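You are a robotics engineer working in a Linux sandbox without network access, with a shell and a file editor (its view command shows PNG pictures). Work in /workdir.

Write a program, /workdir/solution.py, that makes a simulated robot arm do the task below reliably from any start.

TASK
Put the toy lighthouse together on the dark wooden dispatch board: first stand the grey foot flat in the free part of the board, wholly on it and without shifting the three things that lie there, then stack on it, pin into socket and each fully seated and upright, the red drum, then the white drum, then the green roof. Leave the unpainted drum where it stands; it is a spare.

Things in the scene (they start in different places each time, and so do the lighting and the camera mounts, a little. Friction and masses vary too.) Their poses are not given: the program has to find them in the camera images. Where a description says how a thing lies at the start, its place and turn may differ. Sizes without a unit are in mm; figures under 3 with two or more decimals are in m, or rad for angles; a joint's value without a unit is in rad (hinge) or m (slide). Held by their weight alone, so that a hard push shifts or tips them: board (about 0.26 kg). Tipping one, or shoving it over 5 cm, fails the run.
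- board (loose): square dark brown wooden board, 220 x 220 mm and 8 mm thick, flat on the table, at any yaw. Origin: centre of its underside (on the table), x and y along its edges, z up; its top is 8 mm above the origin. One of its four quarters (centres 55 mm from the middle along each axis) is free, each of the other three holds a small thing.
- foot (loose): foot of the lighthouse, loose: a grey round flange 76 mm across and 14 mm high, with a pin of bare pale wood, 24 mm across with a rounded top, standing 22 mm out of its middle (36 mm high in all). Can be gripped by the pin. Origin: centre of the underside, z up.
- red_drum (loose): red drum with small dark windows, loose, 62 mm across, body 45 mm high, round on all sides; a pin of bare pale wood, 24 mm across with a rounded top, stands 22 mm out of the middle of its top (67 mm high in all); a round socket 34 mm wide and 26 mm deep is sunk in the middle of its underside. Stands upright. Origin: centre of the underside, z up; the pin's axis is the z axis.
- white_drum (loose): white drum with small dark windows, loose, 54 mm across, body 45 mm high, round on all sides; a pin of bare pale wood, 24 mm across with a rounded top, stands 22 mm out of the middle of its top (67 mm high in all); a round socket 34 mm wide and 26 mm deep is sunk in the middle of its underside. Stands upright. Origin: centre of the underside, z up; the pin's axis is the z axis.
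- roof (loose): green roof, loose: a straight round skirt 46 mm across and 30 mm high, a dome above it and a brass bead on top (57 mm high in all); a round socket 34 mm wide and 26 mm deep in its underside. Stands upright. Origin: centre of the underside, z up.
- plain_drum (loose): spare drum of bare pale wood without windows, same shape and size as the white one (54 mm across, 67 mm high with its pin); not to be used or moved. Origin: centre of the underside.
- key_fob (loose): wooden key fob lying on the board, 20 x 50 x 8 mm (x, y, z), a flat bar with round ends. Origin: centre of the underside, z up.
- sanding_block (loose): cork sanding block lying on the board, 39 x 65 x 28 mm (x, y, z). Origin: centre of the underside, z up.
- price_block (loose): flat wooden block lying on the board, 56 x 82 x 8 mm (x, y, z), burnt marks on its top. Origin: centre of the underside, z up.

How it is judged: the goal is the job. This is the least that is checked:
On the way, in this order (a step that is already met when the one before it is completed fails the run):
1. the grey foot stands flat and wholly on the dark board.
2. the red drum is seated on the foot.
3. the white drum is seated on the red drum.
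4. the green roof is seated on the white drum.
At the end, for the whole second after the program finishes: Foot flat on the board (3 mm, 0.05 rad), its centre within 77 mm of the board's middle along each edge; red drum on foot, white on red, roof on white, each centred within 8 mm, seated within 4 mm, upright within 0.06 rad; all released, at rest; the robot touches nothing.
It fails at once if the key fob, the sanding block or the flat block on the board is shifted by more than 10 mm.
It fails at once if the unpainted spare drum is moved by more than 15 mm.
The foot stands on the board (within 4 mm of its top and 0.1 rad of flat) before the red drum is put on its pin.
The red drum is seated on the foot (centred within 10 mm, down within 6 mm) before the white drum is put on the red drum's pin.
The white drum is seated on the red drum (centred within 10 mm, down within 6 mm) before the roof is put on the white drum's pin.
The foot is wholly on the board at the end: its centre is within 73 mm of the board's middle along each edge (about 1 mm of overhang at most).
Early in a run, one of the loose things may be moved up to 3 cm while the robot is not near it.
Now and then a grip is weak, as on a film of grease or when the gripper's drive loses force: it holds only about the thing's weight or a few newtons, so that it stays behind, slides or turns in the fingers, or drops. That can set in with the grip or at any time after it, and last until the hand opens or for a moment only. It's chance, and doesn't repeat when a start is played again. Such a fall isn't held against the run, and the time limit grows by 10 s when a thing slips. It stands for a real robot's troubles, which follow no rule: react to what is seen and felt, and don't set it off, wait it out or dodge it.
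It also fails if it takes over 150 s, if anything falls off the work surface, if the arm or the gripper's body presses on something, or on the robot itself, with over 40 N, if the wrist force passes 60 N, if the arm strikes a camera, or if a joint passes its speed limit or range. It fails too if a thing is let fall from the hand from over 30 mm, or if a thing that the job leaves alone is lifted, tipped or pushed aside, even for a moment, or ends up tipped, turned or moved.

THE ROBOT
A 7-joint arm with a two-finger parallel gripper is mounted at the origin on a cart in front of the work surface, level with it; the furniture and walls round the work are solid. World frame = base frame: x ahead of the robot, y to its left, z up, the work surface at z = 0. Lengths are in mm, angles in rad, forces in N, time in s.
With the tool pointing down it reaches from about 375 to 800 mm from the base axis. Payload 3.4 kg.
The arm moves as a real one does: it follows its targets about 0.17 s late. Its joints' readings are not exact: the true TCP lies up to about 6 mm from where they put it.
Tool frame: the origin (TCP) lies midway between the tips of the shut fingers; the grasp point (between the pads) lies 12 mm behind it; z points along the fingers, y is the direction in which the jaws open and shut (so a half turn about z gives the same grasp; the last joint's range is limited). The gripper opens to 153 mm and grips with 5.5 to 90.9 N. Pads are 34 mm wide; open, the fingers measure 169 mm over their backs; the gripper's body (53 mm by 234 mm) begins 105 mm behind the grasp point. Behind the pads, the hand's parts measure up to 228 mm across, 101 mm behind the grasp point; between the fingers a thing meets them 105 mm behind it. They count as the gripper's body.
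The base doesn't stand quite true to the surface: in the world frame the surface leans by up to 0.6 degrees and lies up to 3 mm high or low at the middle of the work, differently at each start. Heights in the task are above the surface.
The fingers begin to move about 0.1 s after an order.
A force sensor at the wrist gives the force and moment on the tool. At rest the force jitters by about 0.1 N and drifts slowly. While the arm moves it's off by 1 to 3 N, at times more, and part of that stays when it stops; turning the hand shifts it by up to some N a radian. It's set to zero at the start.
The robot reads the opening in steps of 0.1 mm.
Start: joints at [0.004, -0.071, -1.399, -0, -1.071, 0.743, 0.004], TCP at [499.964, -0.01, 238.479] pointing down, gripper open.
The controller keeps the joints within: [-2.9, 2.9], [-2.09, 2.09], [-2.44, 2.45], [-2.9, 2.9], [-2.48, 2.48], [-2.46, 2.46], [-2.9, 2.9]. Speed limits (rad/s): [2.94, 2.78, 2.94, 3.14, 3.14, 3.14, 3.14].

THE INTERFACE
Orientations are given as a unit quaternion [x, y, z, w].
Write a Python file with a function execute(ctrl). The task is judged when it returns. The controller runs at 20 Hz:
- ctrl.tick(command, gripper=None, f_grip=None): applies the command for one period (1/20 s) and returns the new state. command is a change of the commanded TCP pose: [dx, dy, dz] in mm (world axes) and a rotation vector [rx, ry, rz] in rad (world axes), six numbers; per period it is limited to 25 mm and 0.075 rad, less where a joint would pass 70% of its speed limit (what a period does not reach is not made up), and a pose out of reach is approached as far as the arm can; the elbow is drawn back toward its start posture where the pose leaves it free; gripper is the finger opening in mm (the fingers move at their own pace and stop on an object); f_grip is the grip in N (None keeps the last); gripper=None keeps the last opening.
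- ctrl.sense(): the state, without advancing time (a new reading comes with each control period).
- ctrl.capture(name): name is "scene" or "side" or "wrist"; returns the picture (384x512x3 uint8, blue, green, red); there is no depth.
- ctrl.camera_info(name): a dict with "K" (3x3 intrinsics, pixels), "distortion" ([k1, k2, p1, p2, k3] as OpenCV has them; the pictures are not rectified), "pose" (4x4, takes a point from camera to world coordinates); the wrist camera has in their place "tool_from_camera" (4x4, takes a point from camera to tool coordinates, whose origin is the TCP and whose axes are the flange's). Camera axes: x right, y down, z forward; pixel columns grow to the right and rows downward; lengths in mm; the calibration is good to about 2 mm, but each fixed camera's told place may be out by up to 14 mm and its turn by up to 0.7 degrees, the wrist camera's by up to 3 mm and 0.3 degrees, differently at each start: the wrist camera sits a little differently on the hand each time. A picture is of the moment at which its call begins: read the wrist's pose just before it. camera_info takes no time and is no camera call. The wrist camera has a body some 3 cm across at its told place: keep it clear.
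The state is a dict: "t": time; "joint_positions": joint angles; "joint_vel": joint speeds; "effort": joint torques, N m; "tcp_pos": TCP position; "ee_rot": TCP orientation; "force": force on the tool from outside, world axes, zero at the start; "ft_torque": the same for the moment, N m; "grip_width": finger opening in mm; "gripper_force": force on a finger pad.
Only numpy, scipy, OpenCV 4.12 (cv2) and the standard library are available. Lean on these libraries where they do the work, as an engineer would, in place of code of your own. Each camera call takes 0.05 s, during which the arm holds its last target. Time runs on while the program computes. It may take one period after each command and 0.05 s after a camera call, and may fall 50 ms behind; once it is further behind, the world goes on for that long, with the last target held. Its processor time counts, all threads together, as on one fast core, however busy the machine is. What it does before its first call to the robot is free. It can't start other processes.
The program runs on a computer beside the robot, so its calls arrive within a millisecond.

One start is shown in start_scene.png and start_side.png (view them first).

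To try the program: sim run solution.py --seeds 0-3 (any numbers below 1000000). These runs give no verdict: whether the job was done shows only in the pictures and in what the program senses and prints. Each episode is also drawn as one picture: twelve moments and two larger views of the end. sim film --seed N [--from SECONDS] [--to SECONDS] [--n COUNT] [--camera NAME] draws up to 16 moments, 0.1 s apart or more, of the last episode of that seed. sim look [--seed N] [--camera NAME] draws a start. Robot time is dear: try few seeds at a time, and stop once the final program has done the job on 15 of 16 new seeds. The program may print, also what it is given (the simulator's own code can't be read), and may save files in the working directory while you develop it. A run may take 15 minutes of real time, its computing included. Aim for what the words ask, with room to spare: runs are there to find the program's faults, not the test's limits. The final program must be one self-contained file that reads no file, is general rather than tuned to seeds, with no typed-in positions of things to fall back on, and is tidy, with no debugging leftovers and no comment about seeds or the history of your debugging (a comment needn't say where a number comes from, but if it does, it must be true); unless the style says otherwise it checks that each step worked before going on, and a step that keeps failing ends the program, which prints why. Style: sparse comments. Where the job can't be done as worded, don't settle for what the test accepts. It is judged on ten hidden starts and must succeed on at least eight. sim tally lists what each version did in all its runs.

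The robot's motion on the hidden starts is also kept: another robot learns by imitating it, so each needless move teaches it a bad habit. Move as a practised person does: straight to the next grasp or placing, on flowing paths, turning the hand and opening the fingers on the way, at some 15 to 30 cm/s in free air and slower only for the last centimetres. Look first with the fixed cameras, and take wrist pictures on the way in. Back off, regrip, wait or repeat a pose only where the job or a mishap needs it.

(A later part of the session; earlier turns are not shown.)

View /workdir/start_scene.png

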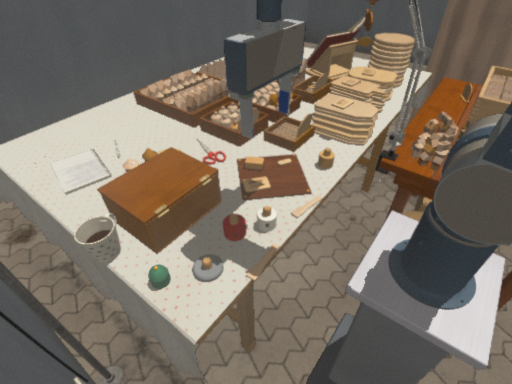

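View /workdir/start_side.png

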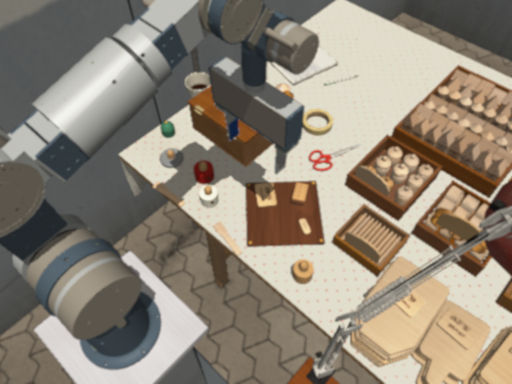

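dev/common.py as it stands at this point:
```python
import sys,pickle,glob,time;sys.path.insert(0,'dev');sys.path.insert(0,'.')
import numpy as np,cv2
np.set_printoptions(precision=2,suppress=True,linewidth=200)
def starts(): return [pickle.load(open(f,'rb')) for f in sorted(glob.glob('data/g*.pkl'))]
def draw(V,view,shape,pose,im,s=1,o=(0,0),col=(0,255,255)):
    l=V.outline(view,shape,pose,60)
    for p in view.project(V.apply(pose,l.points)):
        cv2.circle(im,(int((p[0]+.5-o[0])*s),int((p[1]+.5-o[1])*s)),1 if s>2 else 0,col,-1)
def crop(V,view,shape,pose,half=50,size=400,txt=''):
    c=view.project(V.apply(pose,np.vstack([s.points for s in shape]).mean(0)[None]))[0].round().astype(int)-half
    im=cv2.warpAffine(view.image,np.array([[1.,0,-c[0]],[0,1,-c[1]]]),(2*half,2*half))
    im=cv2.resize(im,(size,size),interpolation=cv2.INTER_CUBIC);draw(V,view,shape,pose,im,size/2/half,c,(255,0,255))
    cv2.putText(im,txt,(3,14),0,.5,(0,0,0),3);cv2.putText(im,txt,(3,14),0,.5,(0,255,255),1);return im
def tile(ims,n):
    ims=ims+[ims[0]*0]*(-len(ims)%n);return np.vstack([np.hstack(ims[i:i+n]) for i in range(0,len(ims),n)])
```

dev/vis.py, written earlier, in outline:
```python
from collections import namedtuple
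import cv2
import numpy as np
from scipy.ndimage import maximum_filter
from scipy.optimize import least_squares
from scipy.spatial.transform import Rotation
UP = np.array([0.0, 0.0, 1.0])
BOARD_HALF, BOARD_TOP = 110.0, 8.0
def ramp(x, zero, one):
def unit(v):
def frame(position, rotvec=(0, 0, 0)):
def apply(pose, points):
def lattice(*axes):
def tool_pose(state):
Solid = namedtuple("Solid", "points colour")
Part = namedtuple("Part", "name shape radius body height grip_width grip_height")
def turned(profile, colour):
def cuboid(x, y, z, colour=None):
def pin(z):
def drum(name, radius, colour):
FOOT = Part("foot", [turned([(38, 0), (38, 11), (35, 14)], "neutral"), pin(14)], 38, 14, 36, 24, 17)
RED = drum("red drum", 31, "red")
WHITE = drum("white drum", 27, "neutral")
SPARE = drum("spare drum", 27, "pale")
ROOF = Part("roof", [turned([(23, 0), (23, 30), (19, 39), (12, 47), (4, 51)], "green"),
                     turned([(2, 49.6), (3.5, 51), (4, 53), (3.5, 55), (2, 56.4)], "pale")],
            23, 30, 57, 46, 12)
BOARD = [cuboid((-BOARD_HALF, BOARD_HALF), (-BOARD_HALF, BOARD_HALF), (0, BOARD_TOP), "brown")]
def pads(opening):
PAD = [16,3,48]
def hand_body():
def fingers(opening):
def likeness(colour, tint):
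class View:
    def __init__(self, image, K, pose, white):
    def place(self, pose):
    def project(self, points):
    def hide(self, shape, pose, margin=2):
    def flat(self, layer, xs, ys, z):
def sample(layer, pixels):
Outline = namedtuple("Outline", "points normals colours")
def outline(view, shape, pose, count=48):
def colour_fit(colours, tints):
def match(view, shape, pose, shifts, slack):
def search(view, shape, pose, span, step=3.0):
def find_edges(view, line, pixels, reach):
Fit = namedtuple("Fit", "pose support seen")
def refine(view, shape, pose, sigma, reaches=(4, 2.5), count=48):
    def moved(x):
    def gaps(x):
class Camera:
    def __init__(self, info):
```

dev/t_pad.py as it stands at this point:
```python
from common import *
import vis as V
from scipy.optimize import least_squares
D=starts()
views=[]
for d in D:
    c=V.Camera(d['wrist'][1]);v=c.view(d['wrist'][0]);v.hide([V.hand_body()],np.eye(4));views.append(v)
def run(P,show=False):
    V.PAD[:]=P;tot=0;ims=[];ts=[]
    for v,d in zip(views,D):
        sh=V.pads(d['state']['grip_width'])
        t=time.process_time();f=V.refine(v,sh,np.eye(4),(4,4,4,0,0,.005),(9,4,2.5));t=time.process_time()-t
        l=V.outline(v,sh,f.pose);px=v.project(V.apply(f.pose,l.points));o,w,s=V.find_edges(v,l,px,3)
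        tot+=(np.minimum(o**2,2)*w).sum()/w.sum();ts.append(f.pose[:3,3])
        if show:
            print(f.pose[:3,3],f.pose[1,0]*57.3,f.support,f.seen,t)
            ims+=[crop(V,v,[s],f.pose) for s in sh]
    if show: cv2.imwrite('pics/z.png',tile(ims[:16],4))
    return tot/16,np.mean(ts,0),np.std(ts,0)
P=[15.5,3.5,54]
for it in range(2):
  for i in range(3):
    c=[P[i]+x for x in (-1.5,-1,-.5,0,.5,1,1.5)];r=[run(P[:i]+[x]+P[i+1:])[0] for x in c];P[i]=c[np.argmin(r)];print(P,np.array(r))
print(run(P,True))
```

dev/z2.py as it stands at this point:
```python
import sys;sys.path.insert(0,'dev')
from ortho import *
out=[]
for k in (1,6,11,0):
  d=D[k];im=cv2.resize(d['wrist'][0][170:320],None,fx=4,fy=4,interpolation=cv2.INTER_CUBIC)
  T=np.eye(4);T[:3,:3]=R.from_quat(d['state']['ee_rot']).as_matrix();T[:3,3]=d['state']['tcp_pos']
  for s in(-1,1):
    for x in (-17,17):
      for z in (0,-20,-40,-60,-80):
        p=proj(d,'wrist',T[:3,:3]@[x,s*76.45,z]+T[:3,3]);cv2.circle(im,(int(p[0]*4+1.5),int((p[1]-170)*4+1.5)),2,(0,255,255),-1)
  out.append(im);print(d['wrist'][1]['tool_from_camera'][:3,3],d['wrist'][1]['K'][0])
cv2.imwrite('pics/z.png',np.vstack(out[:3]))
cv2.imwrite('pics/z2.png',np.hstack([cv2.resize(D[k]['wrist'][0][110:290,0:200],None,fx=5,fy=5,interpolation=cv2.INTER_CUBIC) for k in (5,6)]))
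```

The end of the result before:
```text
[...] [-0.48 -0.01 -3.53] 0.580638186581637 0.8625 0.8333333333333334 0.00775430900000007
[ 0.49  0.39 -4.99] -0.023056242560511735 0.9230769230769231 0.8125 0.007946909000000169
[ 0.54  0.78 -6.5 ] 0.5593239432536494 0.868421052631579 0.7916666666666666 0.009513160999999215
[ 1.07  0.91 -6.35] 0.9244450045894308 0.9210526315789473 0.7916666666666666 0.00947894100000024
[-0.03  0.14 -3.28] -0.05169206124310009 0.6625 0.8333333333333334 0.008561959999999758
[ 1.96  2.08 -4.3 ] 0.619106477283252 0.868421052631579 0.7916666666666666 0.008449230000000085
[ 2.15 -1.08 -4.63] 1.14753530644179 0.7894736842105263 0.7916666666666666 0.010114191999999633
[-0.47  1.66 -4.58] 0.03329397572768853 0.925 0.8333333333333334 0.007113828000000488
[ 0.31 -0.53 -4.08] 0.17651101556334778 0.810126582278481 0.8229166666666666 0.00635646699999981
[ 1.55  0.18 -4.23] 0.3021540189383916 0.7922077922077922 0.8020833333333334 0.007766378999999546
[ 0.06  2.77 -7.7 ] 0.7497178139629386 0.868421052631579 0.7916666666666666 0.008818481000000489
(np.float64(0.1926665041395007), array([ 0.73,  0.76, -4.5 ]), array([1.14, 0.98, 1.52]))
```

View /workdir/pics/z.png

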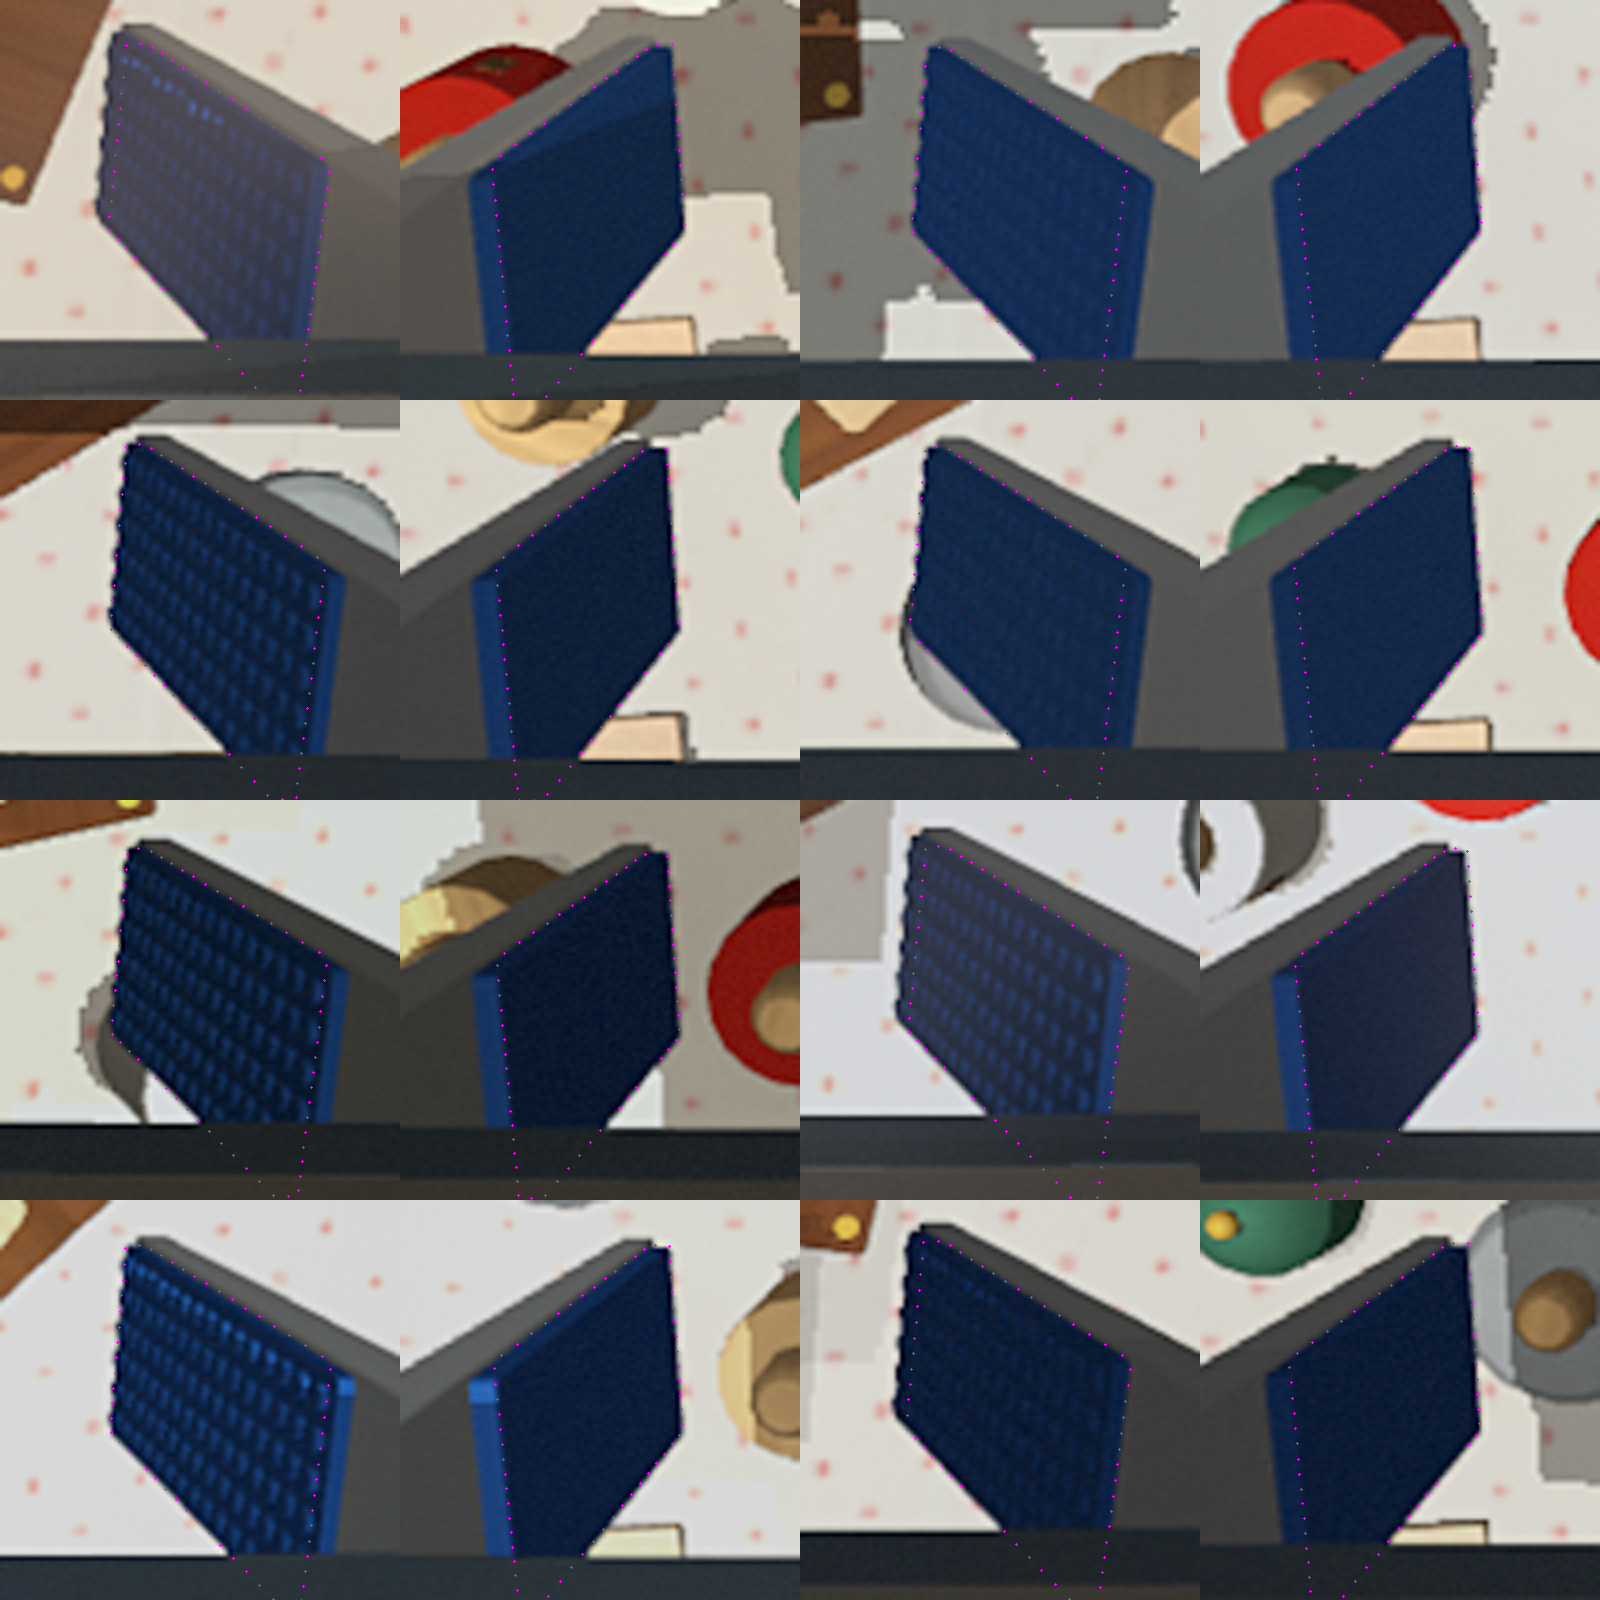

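```bash
cd /workdir; sed -i 's/^P=\[15.5,3.5,54\]/P=[15.5,3,58]/' dev/t_pad.py; python3 dev/t_pad.py
cat >> dev/vis.py <<'E'


# ---------------------------------------------------------------- survey of the bench

CELL = 4.0
XS, YS = np.arange(280, 780, CELL), np.arange(-560, 560, CELL)
CELLS = lattice(XS, YS)
IN_REACH = np.abs(np.linalg.norm(CELLS, axis=-1) - 585) < 235


def on_level(view, colour, z):
    return likeness(colour, view.flat(view.tint, XS, YS, z))


def averaged(layer, mask):
    return cv2.filter2D(layer, -1, mask.astype(np.float32) / mask.sum())


def kernel_cells(radius):
    offsets = np.arange(-(radius // CELL), radius // CELL + 1) * CELL
    return lattice(offsets, offsets)


def ring(inner, outer):
    radius = np.linalg.norm(kernel_cells(outer), axis=-1)
    return (radius >= inner) & (radius <= outer)


def best_cells(score, count):
    score = score * IN_REACH
    peaks = (score == maximum_filter(score, 11)) & (score > 0)
    return CELLS[peaks][np.argsort(-score[peaks])[:count]]


def fit_board(view, pose, span, sigma=(5, 5, 0, 0, 0, 0.05)):
    pose, _ = search(view, BOARD, pose, span, 4.0)
    return refine(view, BOARD, pose, sigma, (8, 4, 2.5), 100)


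def find_board(views):
    """Rough pose of the board: a square of wood with bare cloth round it."""
    cloth = np.mean([on_level(v, "neutral", BOARD_TOP) for v in views], 0)
    wood = np.mean([on_level(v, "brown", BOARD_TOP) for v in views], 0)
    cells, best = kernel_cells(180), (-np.inf, None)
    for yaw in np.arange(0, np.pi / 2, np.pi / 40):
        extent = np.abs(cells @ frame(UP, yaw * UP)[:2, :2]).max(-1) - BOARD_HALF
        score = averaged(wood - cloth, extent < 0) + 2 * averaged(cloth, (extent > 4) & (extent < 24))
        score *= IN_REACH
        if score.max() > best[0]:
            best = score.max(), frame(np.r_[CELLS.reshape(-1, 2)[score.argmax()], 0], yaw * UP)
    return best[1]


def free_quarter(views, board):
    """Centre of the empty quarter, in the board's frame."""
    centres = lattice((-55.0, 55.0), (-55.0, 55.0), [BOARD_TOP]).reshape(-1, 3)
    offsets = np.arange(-36, 37, 2.0)
    patches = apply(board, centres[:, None] + lattice(offsets, offsets, [8]).reshape(-1, 3))
    covered = np.zeros(4)
    for view in views:
        pixels = view.project(patches)
        tint = sample(view.tint, pixels)
        bare = np.median(tint[..., 1])
        covered += (ramp(tint[..., 1] / bare, 0.75, 0.55) * sample(view.clear, pixels)).mean(1)
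    print(covered)
    return centres[covered.argmin()]


def candidates(views, part, count=5):
    """Likely places of an upright part, from its colours at their heights."""
    colour, score = part.shape[0].colour, 1.0
    for view in views:
        if part is ROOF:
            seen = averaged(on_level(view, colour, 25), ring(0, 18))
        else:
            seen = averaged(on_level(view, "pale", part.body + 12), ring(0, 9))
            seen *= averaged(on_level(view, colour, part.body), ring(16, part.radius - 2)) ** 2
        if part is SPARE:
            seen *= averaged(on_level(view, "neutral", 30), ring(44, 56))
        score = score * (0.02 + maximum_filter(seen, 3))
    return best_cells(score, count)


def find_parts(views, parts):
    """Position and score of each part; two parts never share a place."""
    options = []
    for part in parts:
        for place in candidates(views, part):
            fits = [search(v, part.shape, frame(np.r_[place, 0]), 12, 2.4) for v in views]
            options.append((np.mean([s for _, s in fits]), part, np.mean([p[:3, 3] for p, _ in fits], 0)))
    found = {}
    for score, part, position in sorted(options, key=lambda option: -option[0]):
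        if part.name not in found and all(np.linalg.norm(position - p) > 45 for p, _ in found.values()):
            found[part.name] = position, score
    return found, options
E
cat > dev/t_sur.py <<'E'
from common import *
import vis as V
V.PAD[:]=[15.5,3,58]
D=starts();ims=[];ims2=[]
for k,d in enumerate(D):
    t=time.process_time()
    T=V.tool_pose(d['state']);w=d['state']['grip_width']
    fixed=[V.Camera(d[n][1]).view(d[n][0]) for n in ('scene','side')]
    wv=V.Camera(d['wrist'][1]).view(d['wrist'][0],T);wv.hide([V.hand_body()]+V.fingers(w),T)
    for v in fixed: v.hide([V.hand_body()]+V.fingers(w),T,3)
    b0=V.find_board(fixed);t1=time.process_time()-t
    f=V.fit_board(wv,b0,28,(5,5,4,0,0,.05));B=f.pose
    print(k,'board',b0[:2,3],B[:3,3],round(f.support,2),round(f.seen,2),end=' ')
    for v in fixed:
        g=V.fit_board(v,B,32,(5,5,0,0,0,.02));print(g.pose[:2,3]-B[:2,3],round(g.support,2),end=' ')
        v.place(V.frame(B[:3,3]-g.pose[:3,3])@v.pose)
    q=V.free_quarter(fixed+[wv],B)
    parts=[V.FOOT,V.RED,V.WHITE,V.ROOF,V.SPARE]
    found,opt=V.find_parts(fixed,parts)
    print('   t',round(t1,2),round(time.process_time()-t,2))
    for p in parts:
        o=sorted([(round(float(s),2),*x[:2].round().tolist()) for s,pp,x in opt if pp is p],reverse=True)
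        print('   ',p.name,found[p.name][0],round(found[p.name][1],2),o[:3])
    for v,L in ((fixed[0],ims),(wv,ims2)):
        im=v.image.copy()
        for p,c in zip(parts,((255,0,0),(0,255,255),(255,0,255),(0,0,255),(0,160,0))): draw(V,v,p.shape,V.frame(found[p.name][0]),im,col=c)
        draw(V,v,V.BOARD,B,im);draw(V,v,V.FOOT.shape,V.frame(V.apply(B,q)),im);L.append(im)
cv2.imwrite('pics/z.png',tile(ims,4));cv2.imwrite('pics/z2.png',tile(ims2,4))
E
python3 dev/t_sur.py
```

```text
[15.5, 3, 58] [0.58 0.73 0.67 0.4  0.54 0.69 0.56]
[15.5, 4, 58] [0.57 0.56 0.5  0.4  0.22 0.15 0.24]
[15.5, 4, 58.5] [0.37 0.27 0.19 0.15 0.13 0.16 0.22]
[15.5, 4, 58.5] [0.35 0.5  0.18 0.13 0.41 0.32 0.15]
[15.5, 4, 58.5] [0.46 0.3  0.14 0.13 0.29 0.55 0.81]
[15.5, 4, 58.5] [0.27 0.19 0.15 0.13 0.16 0.22 0.29]
[ 2.    3.44 -2.66] -0.232375014714854 1.0 0.7604166666666666 0.009444330999999195
[ 2.62  0.64 -3.01] -0.1498484731981212 0.9861111111111112 0.75 0.008320030000000145
[ 3.09  0.8  -1.8 ] 0.1418176577477243 0.9861111111111112 0.75 0.008572550000000234
[ 0.89  1.39 -3.57] -0.06471396232039218 0.972972972972973 0.7708333333333334 0.007771768999999651
[-1.28  0.61 -1.14] 0.11828520308236161 0.9 0.8333333333333334 0.009142951000000288
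[ 0.06  1.38 -0.02] -0.26100537897447573 0.9367088607594937 0.8229166666666666 0.0073978989999998745
[ 1.04  0.54 -4.51] -0.1003727126384405 0.9863013698630136 0.7604166666666666 0.00791245000000007
[ 1.15  2.1  -2.97] -0.17626631744082874 1.0 0.78125 0.007788939000000106
[ 1.71  2.26 -2.91] 0.13574837300055187 0.9864864864864865 0.7708333333333334 0.008609819999999324
[ 0.46  0.13 -3.13] -0.08914618967154783 0.7763157894736842 0.7916666666666666 0.007536817999999279
[ 2.59  3.39 -0.7 ] -0.12053261606809564 0.9594594594594594 0.7708333333333334 0.007659058999999857
[ 2.82  0.26 -1.2 ] 0.3297932101741252 0.958904109589041 0.7604166666666666 0.008130528999999775
[ 0.06  1.73 -4.26] 0.009063548428833236 1.0 0.7916666666666666 0.008423999999999765
[ 0.84 -0.31 -3.68] 0.022733185908530608 0.9864864864864865 0.7708333333333334 0.0079852589999998
[ 2.06  0.76 -2.71] -0.10796468050317751 0.8904109589041096 0.7604166666666666 0.008399770000000473
[ 0.52  2.73 -1.3 ] 0.8015565523089685 0.8181818181818182 0.8020833333333334 0.01047237199999973
(np.float64(0.13452704887089892), array([ 1.29,  1.36, -2.47]), array([1.16, 1.11, 1.27]))
0 board [532. -68.] [526.27 -71.13  -5.48] 1.0 0.96 [15.38  0.22] 0.59 [  8.89 -11.23] 0.56 [2.12 0.   0.67 0.6 ]
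   t 0.11 0.22
    foot [426.8 398.4   0. ] 0.87 [(0.87, 427.0, 399.0), (0.87, 427.0, 398.0), (0.86, 427.0, 399.0)]
    red drum [418.8 218.8   0. ] 0.93 [(0.93, 419.0, 219.0), (0.91, 418.0, 220.0), (0.2, 600.0, 224.0)]
    white drum [492.8 146.8   0. ] 0.71 [(0.71, 494.0, 147.0), (0.71, 493.0, 148.0), (0.71, 493.0, 147.0)]
    roof [491.6 332.    0. ] 0.94 [(0.94, 492.0, 332.0), (0.88, 491.0, 332.0), (0.13, 682.0, 57.0)]
    spare drum [ 390.8 -281.2    0. ] 0.88 [(0.88, 391.0, -281.0), (0.88, 390.0, -280.0), (0.87, 392.0, -281.0)]
1 board [516. -32.] [522.8  -29.91  -3.14] 0.99 1.0 [  1.37 -13.37] 0.65 [-0.43  3.87] 0.68 [0.03 1.54 0.51 0.53]
   t 0.11 0.22
    foot [429.2 302.4   0. ] 0.76 [(0.76, 429.0, 302.0), (0.75, 430.0, 303.0), (0.75, 430.0, 303.0)]
    red drum [446.4 189.6   0. ] 0.75 [(0.75, 446.0, 190.0), (0.74, 446.0, 190.0), (0.73, 447.0, 188.0)]
    white drum [508.4 409.6   0. ] 0.7 [(0.7, 508.0, 410.0), (0.69, 508.0, 410.0), (0.69, 508.0, 410.0)]
    roof [513.2 250.8   0. ] 0.71 [(0.71, 513.0, 251.0), (0.7, 513.0, 249.0), (0.18, 698.0, 67.0)]
    spare drum [ 418.  -253.2    0. ] 0.82 [(0.82, 419.0, -253.0), (0.82, 418.0, -253.0), (0.81, 417.0, -252.0)]
2 board [536. -60.] [529.85 -86.72  -7.75] 1.0 0.96 [ 0.68 14.91] 0.63 [27.44 17.77] 0.96 [0.13 0.81 0.73 2.2 ]
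   t 0.11 0.22
    foot [ 396.  -230.8    0. ] 0.8 [(0.8, 396.0, -231.0), (0.78, 395.0, -232.0), (0.77, 396.0, -231.0)]
    red drum [405.2 377.2   0. ] 0.91 [(0.91, 405.0, 377.0), (0.9, 406.0, 377.0), (0.84, 404.0, 377.0)]
    white drum [509.6 354.8   0. ] 0.7 [(0.7, 510.0, 355.0), (0.69, 510.0, 355.0), (0.47, 313.0, 230.0)]
    roof [449.2  92.8   0. ] 0.85 [(0.85, 449.0, 93.0), (0.84, 449.0, 93.0), (0.17, 691.0, 68.0)]
    spare drum [478. 184.   0.] 0.9 [(0.9, 478.0, 184.0), (0.89, 478.0, 183.0), (0.88, 477.0, 184.0)]
3 board [540. -72.] [531.39 -74.44  -7.65] 1.0 0.96 [15.25 -3.55] 0.97 [15.86 -5.06] 0.97 [2.21 0.71 0.63 0.  ]
   t 0.11 0.22
    foot [ 381.2 -202.     0. ] 0.85 [(0.85, 381.0, -202.0), (0.85, 381.0, -203.0), (0.84, 382.0, -203.0)]
    red drum [408.4  93.2   0. ] 0.9 [(0.9, 408.0, 93.0), (0.88, 408.0, 93.0), (0.87, 409.0, 92.0)]
    white drum [404.  314.8   0. ] 0.74 [(0.74, 404.0, 315.0), (0.74, 404.0, 315.0), (0.45, 312.0, 224.0)]
    roof [420.  213.2   0. ] 0.79 [(0.79, 420.0, 213.0), (0.78, 420.0, 212.0), (0.21, 725.0, 67.0)]
    spare drum [505.2 216.    0. ] 0.86 [(0.86, 505.0, 216.0), (0.84, 505.0, 216.0), (0.55, 548.0, -285.0)]
4 board [556. -48.] [551.26 -50.46  -9.31] 1.0 0.98 [ 21.79 -11.53] 0.93 [8.02 9.09] 0.99 [2.19 0.92 0.   0.47]
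   t 0.11 0.21
    foot [410.  380.4   0. ] 0.85 [(0.85, 411.0, 381.0), (0.85, 411.0, 381.0), (0.85, 411.0, 380.0)]
    red drum [414.8 108.    0. ] 0.89 [(0.89, 415.0, 108.0), (0.87, 416.0, 108.0), (0.21, 729.0, 58.0)]
    white drum [ 380.  -194.8    0. ] 0.78 [(0.78, 381.0, -195.0), (0.78, 380.0, -194.0), (0.78, 380.0, -195.0)]
    roof [506.8 213.2   0. ] 0.86 [(0.86, 507.0, 213.0), (0.85, 508.0, 214.0), (0.85, 506.0, 213.0)]
    spare drum [426.  217.2   0. ] 0.93 [(0.93, 426.0, 217.0), (0.93, 425.0, 216.0), (0.56, 594.0, 154.0)]
5 board [560. -80.] [556.42 -75.39  -5.52] 0.99 1.0 [ 11.99 -12.7 ] 0.96 [ 2.04 -0.65] 0.81 [0.   0.42 1.74 0.6 ]
   t 0.1 0.21
    foot [ 457.6 -301.6    0. ] 0.76 [(0.76, 458.0, -302.0), (0.75, 457.0, -300.0), (0.75, 457.0, -300.0)]
    red drum [504.  141.6   0. ] 0.8 [(0.8, 505.0, 142.0), (0.8, 504.0, 142.0), (0.27, 550.0, 127.0)]
    white drum [466.  236.8   0. ] 0.76 [(0.76, 467.0, 238.0), (0.76, 467.0, 237.0), (0.76, 466.0, 237.0)]
    roof [478.  381.2   0. ] 0.59 [(0.59, 478.0, 381.0), (0.58, 477.0, 381.0), (0.17, 774.0, 232.0)]
    spare drum [406.8 330.4   0. ] 0.89 [(0.89, 408.0, 332.0), (0.89, 407.0, 332.0), (0.89, 407.0, 330.0)]
6 board [564. -80.] [541.1  -83.67  -2.24] 0.99 0.98 [26.84 -4.58] 0.99 [23.31 11.36] 0.97 [0.92 2.15 0.   0.67]
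   t 0.1 0.21
    foot [503.2 194.8   0. ] 0.84 [(0.84, 504.0, 196.0), (0.84, 504.0, 195.0), (0.84, 503.0, 196.0)]
    red drum [475.6 411.6   0. ] 0.91 [(0.91, 476.0, 412.0), (0.9, 476.0, 413.0), (0.9, 476.0, 412.0)]
    white drum [ 420.  -313.2    0. ] 0.71 [(0.71, 421.0, -313.0), (0.71, 420.0, -313.0), (0.71, 420.0, -313.0)]
    roof [500.  290.8   0. ] 0.87 [(0.87, 500.0, 291.0), (0.87, 499.0, 290.0), (0.85, 498.0, 290.0)]
    spare drum [416.8 108.    0. ] 0.87 [(0.87, 417.0, 108.0), (0.87, 417.0, 107.0), (0.45, 374.0, -468.0)]
7 board [564. -56.] [569.   -62.65  -5.09] 0.99 1.0 [-3.15  1.41] 0.67 [ 6.5  11.93] 1.0 [0.   0.57 0.53 1.93]
   t 0.11 0.23
    foot [432.4 127.6   0. ] 0.83 [(0.83, 434.0, 128.0), (0.83, 434.0, 128.0), (0.83, 432.0, 128.0)]
    red drum [442.4 339.6   0. ] 0.76 [(0.76, 442.0, 340.0), (0.74, 442.0, 340.0), (0.22, 721.0, 68.0)]
    white drum [493.6 422.4   0. ] 0.83 [(0.83, 494.0, 422.0), (0.46, 314.0, 221.0), (0.46, 313.0, 221.0)]
    roof [472.8 218.4   0. ] 0.53 [(0.53, 473.0, 218.0), (0.53, 472.0, 219.0), (0.53, 472.0, 218.0)]
    spare drum [ 400.  -328.4    0. ] 0.72 [(0.72, 400.0, -328.0), (0.71, 400.0, -330.0), (0.4, 369.0, -462.0)]
8 board [568. -76.] [557.86 -59.82  -5.85] 0.99 0.98 [ 27.91 -18.26] 0.92 [  9.25 -18.21] 0.89 [0.19 0.   1.93 0.51]
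   t 0.11 0.22
    foot [443.2 393.2   0. ] 0.79 [(0.79, 443.0, 393.0), (0.78, 443.0, 393.0), (0.44, 322.0, 256.0)]
    red drum [478.4 117.2   0. ] 0.73 [(0.73, 478.0, 117.0), (0.71, 478.0, 117.0), (0.22, 716.0, 76.0)]
    white drum [ 429.2 -250.4    0. ] 0.73 [(0.73, 429.0, -250.0), (0.46, 312.0, 239.0), (0.4, 302.0, 303.0)]
    roof [478.4 209.6   0. ] 0.41 [(0.41, 478.0, 210.0), (0.41, 478.0, 208.0), (0.41, 477.0, 208.0)]
    spare drum [408.8 304.    0. ] 0.88 [(0.88, 409.0, 304.0), (0.86, 409.0, 303.0), (0.47, 552.0, -348.0)]
9 board [532. -72.] [540.53 -81.39  -5.05] 0.99 0.94 [-0.28  1.79] 0.8 [-3.82 16.06] 0.58 [1.02 0.   0.76 2.27]
   t 0.11 0.21
    foot [408.8 113.6   0. ] 0.81 [(0.81, 410.0, 113.0), (0.81, 409.0, 114.0), (0.8, 410.0, 113.0)]
    red drum [481.2 264.    0. ] 0.67 [(0.67, 481.0, 264.0), (0.66, 482.0, 264.0), (0.23, 605.0, 252.0)]
    white drum [ 421.2 -313.2    0. ] 0.69 [(0.69, 421.0, -313.0), (0.68, 420.0, -312.0), (0.49, 317.0, 220.0)]
    roof [379.6 390.8   0. ] 0.69 [(0.69, 380.0, 391.0), (0.68, 379.0, 391.0), (0.68, 379.0, 391.0)]
    spare drum [467.6 410.4   0. ] 0.9 [(0.9, 468.0, 410.0), (0.89, 467.0, 410.0), (0.52, 549.0, -288.0)]
10 board [528. -76.] [524.14 -83.41  -6.89] 0.99 0.95 [13.74 -8.16] 0.92 [ 8.56 20.32] 0.8 [1.15 0.   0.44 0.54]
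   t 0.11 0.22
    foot [500.  139.6   0. ] 0.71 [(0.71, 500.0, 141.0), (0.71, 500.0, 141.0), (0.71, 500.0, 140.0)]
    red drum [418. 336.   0.] 0.76 [(0.76, 418.0, 337.0), (0.76, 418.0, 336.0), (0.76, 418.0, 336.0)]
    white drum [505.6 313.6   0. ] 0.71 [(0.71, 506.0, 314.0), (0.7, 506.0, 313.0), (0.7, 505.0, 314.0)]
    roof [530.  432.8   0. ] 0.77 [(0.77, 530.0, 433.0), (0.76, 531.0, 433.0), (0.76, 531.0, 432.0)]
    spare drum [ 410.8 -296.     0. ] 0.81 [(0.81, 412.0, -297.0), (0.81, 411.0, -296.0), (0.45, 370.0, -489.0)]
11 board [548. -56.] [540.31 -63.22  -7.96] 0.99 0.95 [ 5.97 -6.57] 0.97 [24.42 11.33] 0.72 [0.   0.64 1.69 0.52]
   t 0.11 0.21
    foot [415.2 142.4   0. ] 0.8 [(0.8, 416.0, 142.0), (0.8, 416.0, 142.0), (0.8, 416.0, 142.0)]
    red drum [ 380.4 -337.2    0. ] 0.79 [(0.79, 380.0, -337.0), (0.77, 381.0, -337.0), (0.16, 668.0, 230.0)]
    white drum [486.8 369.2   0. ] 0.63 [(0.63, 487.0, 369.0), (0.62, 487.0, 370.0), (0.62, 487.0, 370.0)]
    roof [495.2 258.8   0. ] 0.63 [(0.63, 495.0, 259.0), (0.61, 497.0, 259.0), (0.61, 496.0, 259.0)]
    spare drum [418.8 301.2   0. ] 0.81 [(0.81, 420.0, 302.0), (0.81, 419.0, 301.0), (0.48, 546.0, -282.0)]
12 board [544. -40.] [541.05 -41.34  -2.44] 1.0 1.0 [ 8.72 -9.03] 0.94 [ 0.49 10.96] 0.83 [0.   0.76 1.66 0.56]
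   t 0.11 0.21
    foot [441.6 120.8   0. ] 0.82 [(0.82, 442.0, 121.0), (0.82, 442.0, 121.0), (0.81, 441.0, 120.0)]
    red drum [ 461.2 -274.4    0. ] 0.81 [(0.81, 461.0, -274.0), (0.78, 461.0, -275.0), (0.76, 461.0, -274.0)]
    white drum [381.2 409.6   0. ] 0.79 [(0.79, 381.0, 410.0), (0.77, 382.0, 411.0), (0.76, 381.0, 409.0)]
    roof [422. 332.   0.] 0.81 [(0.81, 422.0, 332.0), (0.79, 421.0, 333.0), (0.73, 422.0, 333.0)]
    spare drum [480.  251.6   0. ] 0.86 [(0.86, 480.0, 252.0), (0.86, 480.0, 252.0), (0.53, 587.0, 344.0)]
13 board [556. -36.] [557.77 -34.02  -4.8 ] 0.97 1.0 [ 4.51 -7.39] 0.79 [-0.08  2.89] 0.82 [2.37 0.71 0.   0.66]
   t 0.11 0.21
    foot [ 397.2 -190.8    0. ] 0.85 [(0.85, 398.0, -191.0), (0.85, 397.0, -191.0), (0.85, 396.0, -191.0)]
    red drum [489.6 133.2   0. ] 0.95 [(0.95, 490.0, 133.0), (0.94, 490.0, 132.0), (0.93, 490.0, 132.0)]
    white drum [528.8 409.6   0. ] 0.8 [(0.8, 529.0, 410.0), (0.79, 528.0, 410.0), (0.79, 528.0, 410.0)]
    roof [467.2 281.2   0. ] 0.95 [(0.95, 467.0, 281.0), (0.95, 466.0, 280.0), (0.93, 467.0, 280.0)]
    spare drum [415.6 350.4   0. ] 0.92 [(0.92, 416.0, 350.0), (0.92, 416.0, 350.0), (0.57, 542.0, -282.0)]
14 board [552. -76.] [551.31 -82.52  -4.72] 0.99 1.0 [10.37  9.92] 0.84 [9.9  0.61] 0.88 [0.58 0.   1.66 0.47]
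   t 0.1 0.21
    foot [462.8 287.6   0. ] 0.8 [(0.8, 463.0, 288.0), (0.8, 463.0, 287.0), (0.8, 462.0, 288.0)]
    red drum [ 415.6 -229.2    0. ] 0.76 [(0.76, 416.0, -229.0), (0.74, 415.0, -228.0), (0.17, 604.0, 181.0)]
    white drum [504.4 419.2   0. ] 0.76 [(0.76, 504.0, 420.0), (0.76, 504.0, 419.0), (0.75, 505.0, 420.0)]
    roof [454.8 159.6   0. ] 0.56 [(0.56, 456.0, 160.0), (0.56, 455.0, 160.0), (0.2, 668.0, 56.0)]
    spare drum [398.4  89.6   0. ] 0.71 [(0.71, 398.0, 90.0), (0.7, 399.0, 90.0), (0.69, 399.0, 91.0)]
15 board [524. -76.] [533.73 -78.43  -7.71] 1.0 0.94 [-4.39 -6.08] 0.51 [ 3.47 -0.38] 0.76 [0.13 2.36 0.82 1.11]
   t 0.1 0.21
    foot [ 433.2 -305.6    0. ] 0.8 [(0.8, 433.0, -306.0), (0.75, 435.0, -307.0), (0.45, 327.0, 249.0)]
    red drum [496.  170.8   0. ] 0.89 [(0.89, 496.0, 171.0), (0.86, 497.0, 171.0), (0.19, 725.0, 69.0)]
    white drum [411.2 254.4   0. ] 0.73 [(0.73, 411.0, 255.0), (0.73, 411.0, 254.0), (0.73, 411.0, 253.0)]
    roof [445.2 361.2   0. ] 0.84 [(0.84, 446.0, 361.0), (0.84, 445.0, 361.0), (0.78, 444.0, 361.0)]
    spare drum [524.8 408.    0. ] 0.9 [(0.9, 525.0, 408.0), (0.9, 525.0, 408.0), (0.9, 524.0, 408.0)]
```

View /workdir/pics/z2.png

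```bash
cd /workdir; sed -i 's/^PAD = .*/PAD = [15.5,4,58.5]/; /print(covered)/d' dev/vis.py; cat dev/vis.py > dev/cal.py; cat >> dev/cal.py <<'E'

import pickle,time,os
def execute(ctrl):
    log={'s':[],'p':[],'info':{n:ctrl.camera_info(n) for n in ('scene','side','wrist')}}
    s=ctrl.sense();T=tool_pose(s);cmd=T[:3,3].copy()
    fixed=[Camera(ctrl.camera_info(n)).view(ctrl.capture(n)) for n in ('scene','side')]
    def snap():
        s=ctrl.sense();im=ctrl.capture('wrist');log['p'].append((s,im));return s,im
    s,im=snap();wv=Camera(ctrl.camera_info('wrist')).view(im,T);wv.hide([hand_body()]+fingers(s['grip_width']),T)
    B=fit_board(wv,find_board(fixed),28,(5,5,4,0,0,.05)).pose;log['B']=B
    q=apply(B,free_quarter(fixed+[wv],B))
    def tick(p,g=None,f=None):
        s=ctrl.tick(np.r_[p-cmd,0,0,0],g,f);cmd[:]=p;log['s'].append((cmd.copy(),g,s));return s
    def go(p,g=None,v=250,rest=10,shot=False):
        p=np.array(p,float);a=cmd.copy();n=max(8,int(np.linalg.norm(p-a)/v*1.57*20))
        for i in range(1,n+1):
            tick(a+(p-a)*(.5-.5*np.cos(np.pi*i/n)),g)
            if shot and i==n//2+3: snap()
        for i in range(rest): tick(p,g)
    go([B[0,3]-20,B[1,3],330],100);snap()
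    go([B[0,3]-20,B[1,3]+100,260],60);snap()
    go([B[0,3]-20,B[1,3]-120,260],60,shot=True);snap()
    go([B[0,3],B[1,3],150],30);snap()
    go([q[0],q[1],80],30);snap()
    go([q[0],q[1],22],30);s,_=snap();f0=s['force'][2]
    for i in range(90):
        s=tick(cmd-[0,0,.5])
        if s['force'][2]-f0>3: break
    log['touch']=s;print('touch',s['tcp_pos'],s['force'],cmd,B[:3,3])
    for i in range(3): tick(cmd.copy())
    go(cmd+[0,0,40],80)
    pickle.dump(log,open('/workdir/data/c%d_%d.pkl'%(time.time()*1000,os.getpid()),'wb'))
E
sim run dev/cal.py --seeds 0-2
```

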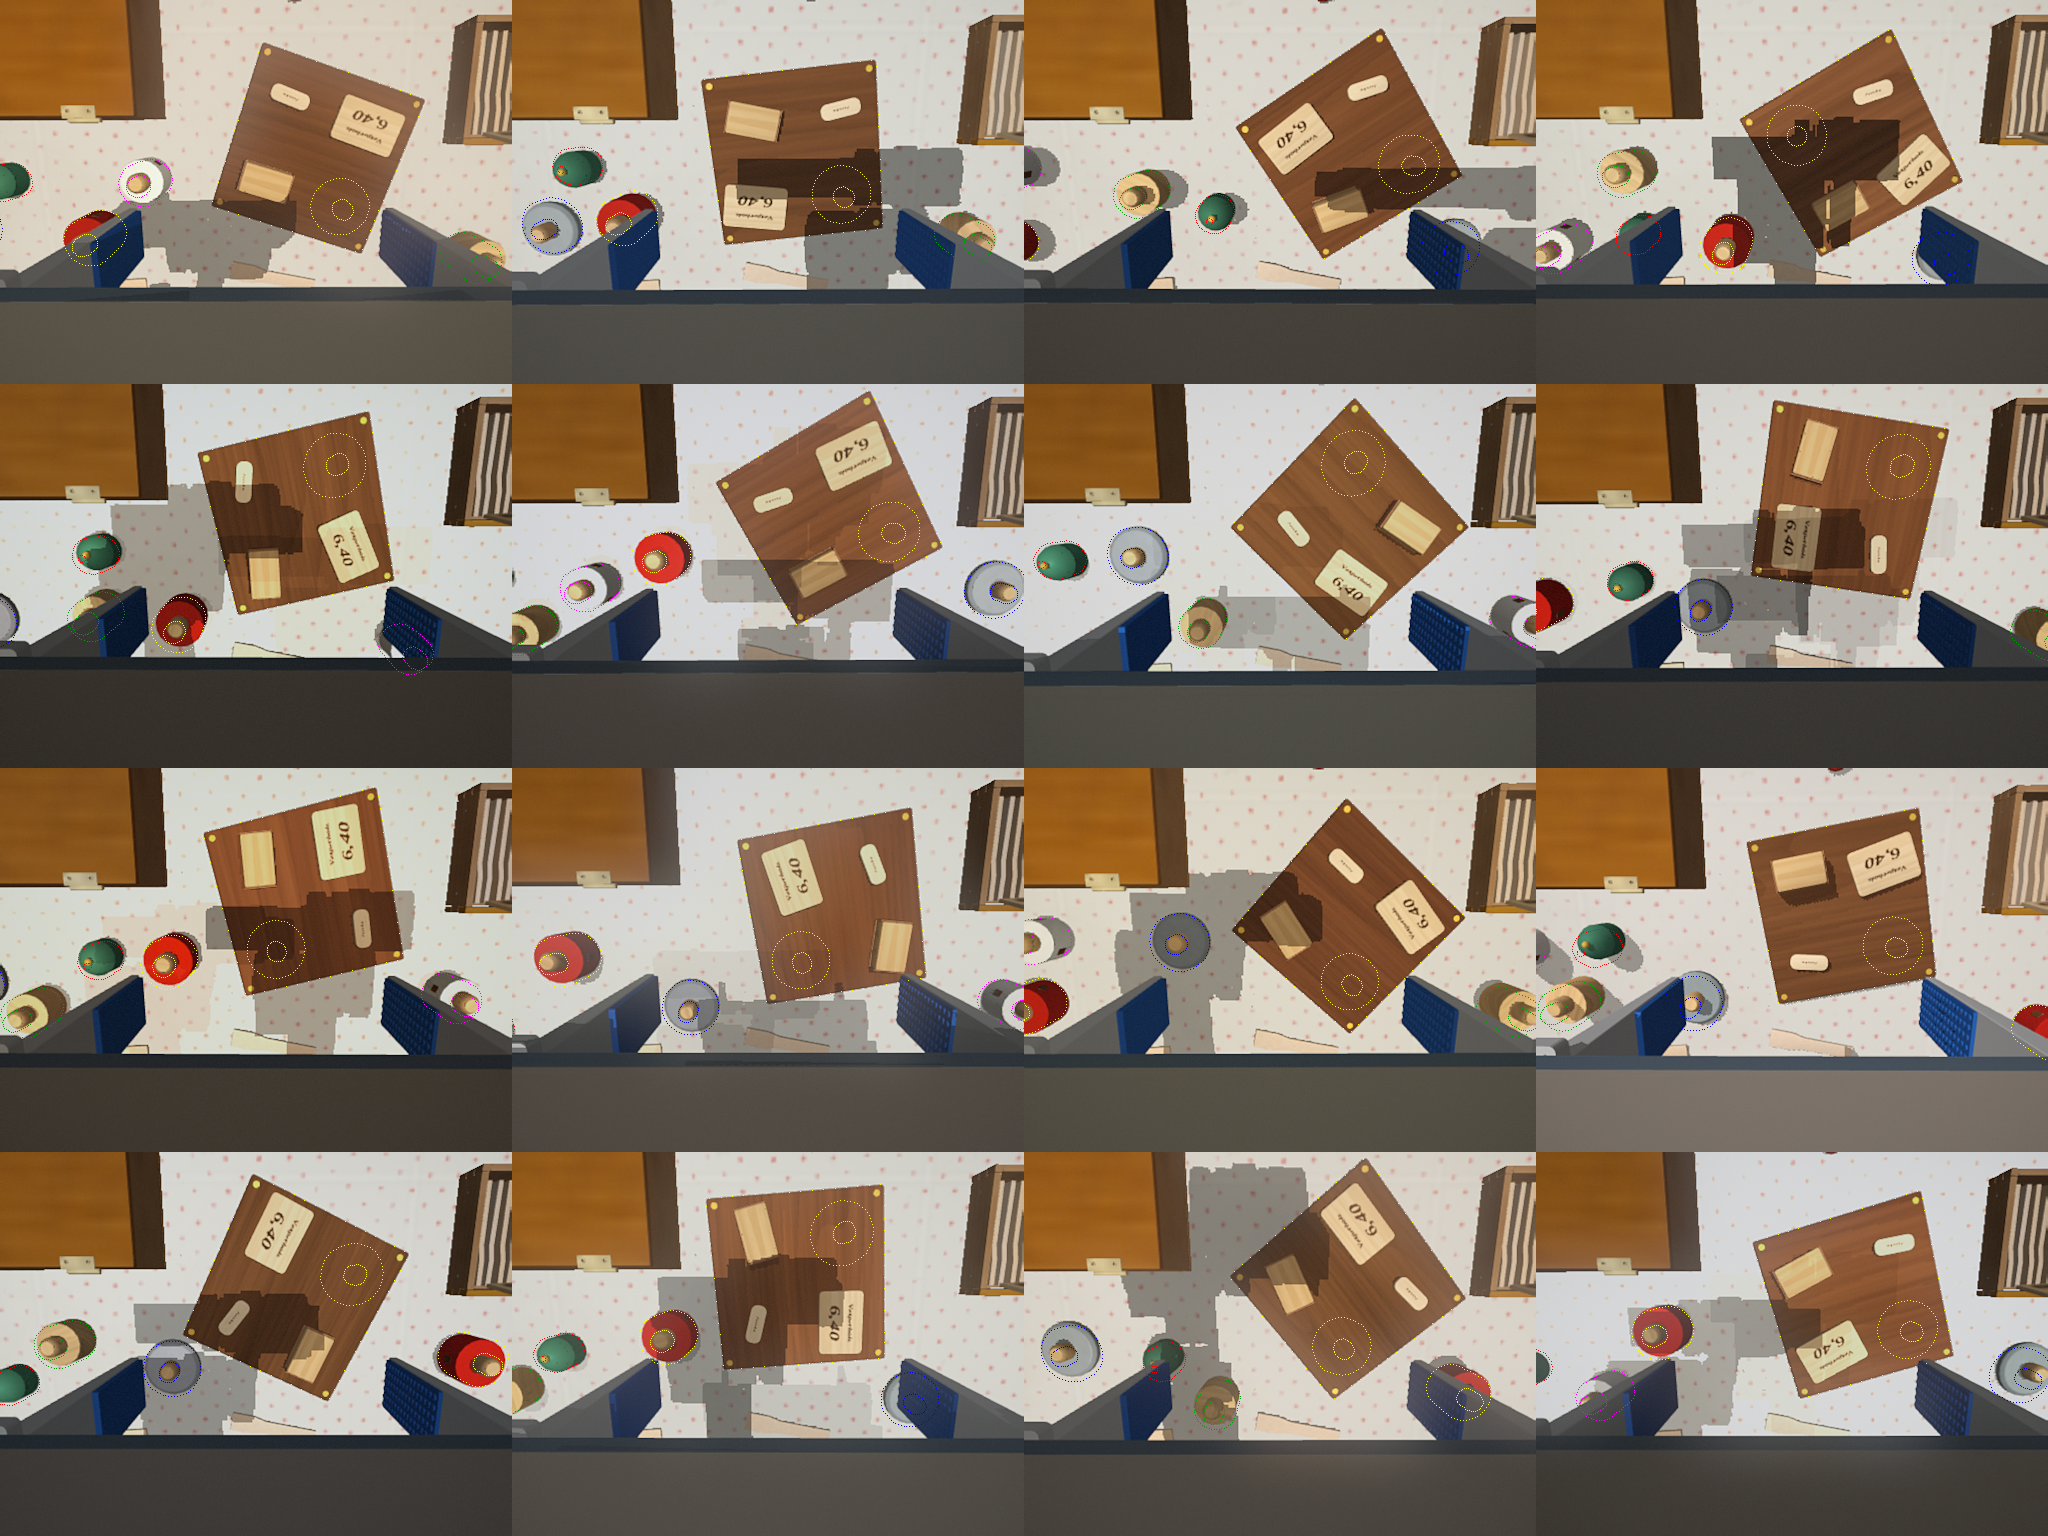

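```text
seed 0: ran (12.35 s, 0.1 s of it while the program computed)
  peaks (forces smoothed over 0.04 s; joint_speed as a share of its limit): {'wrist_N': 24.48, 'joint_speed': 0.19}
  printed:
    touch [474.59652676 -90.68231165   7.89349588] [-2.16833019  0.12094012 16.8494055 ] [474.1702123  -90.61461817   5.5       ] [522.79782752 -29.90749307  -3.13758631]
seed 1: ran (12.61 s, 0.11 s of it while the program computed)
  peaks (forces smoothed over 0.04 s; joint_speed as a share of its limit): {'wrist_N': 24.02, 'joint_speed': 0.22}
  printed:
    touch [ 457.24563651 -106.27600797    6.33992085] [-1.518658    0.71581533 14.07106425] [ 456.82106755 -106.15043433    4.        ] [526.27403898 -71.13208543  -5.48238855]
seed 2: ran (12.9 s, 0.1 s of it while the program computed)
  peaks (forces smoothed over 0.04 s; joint_speed as a share of its limit): {'wrist_N': 22.05, 'joint_speed': 0.18}
  printed:
    touch [ 514.44089656 -162.88930485    3.86611963] [-1.80560289  0.45834043 13.85549846] [ 513.98467086 -162.86645073    1.5       ] [529.85441919 -86.72085934  -7.74712083]
seed 0 drawn, picture: /workdir/pics/film_21_0.png
seed 1 drawn, picture: /workdir/pics/film_21_1.png
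seed 2 drawn, picture: /workdir/pics/film_21_2.png
3 run
```

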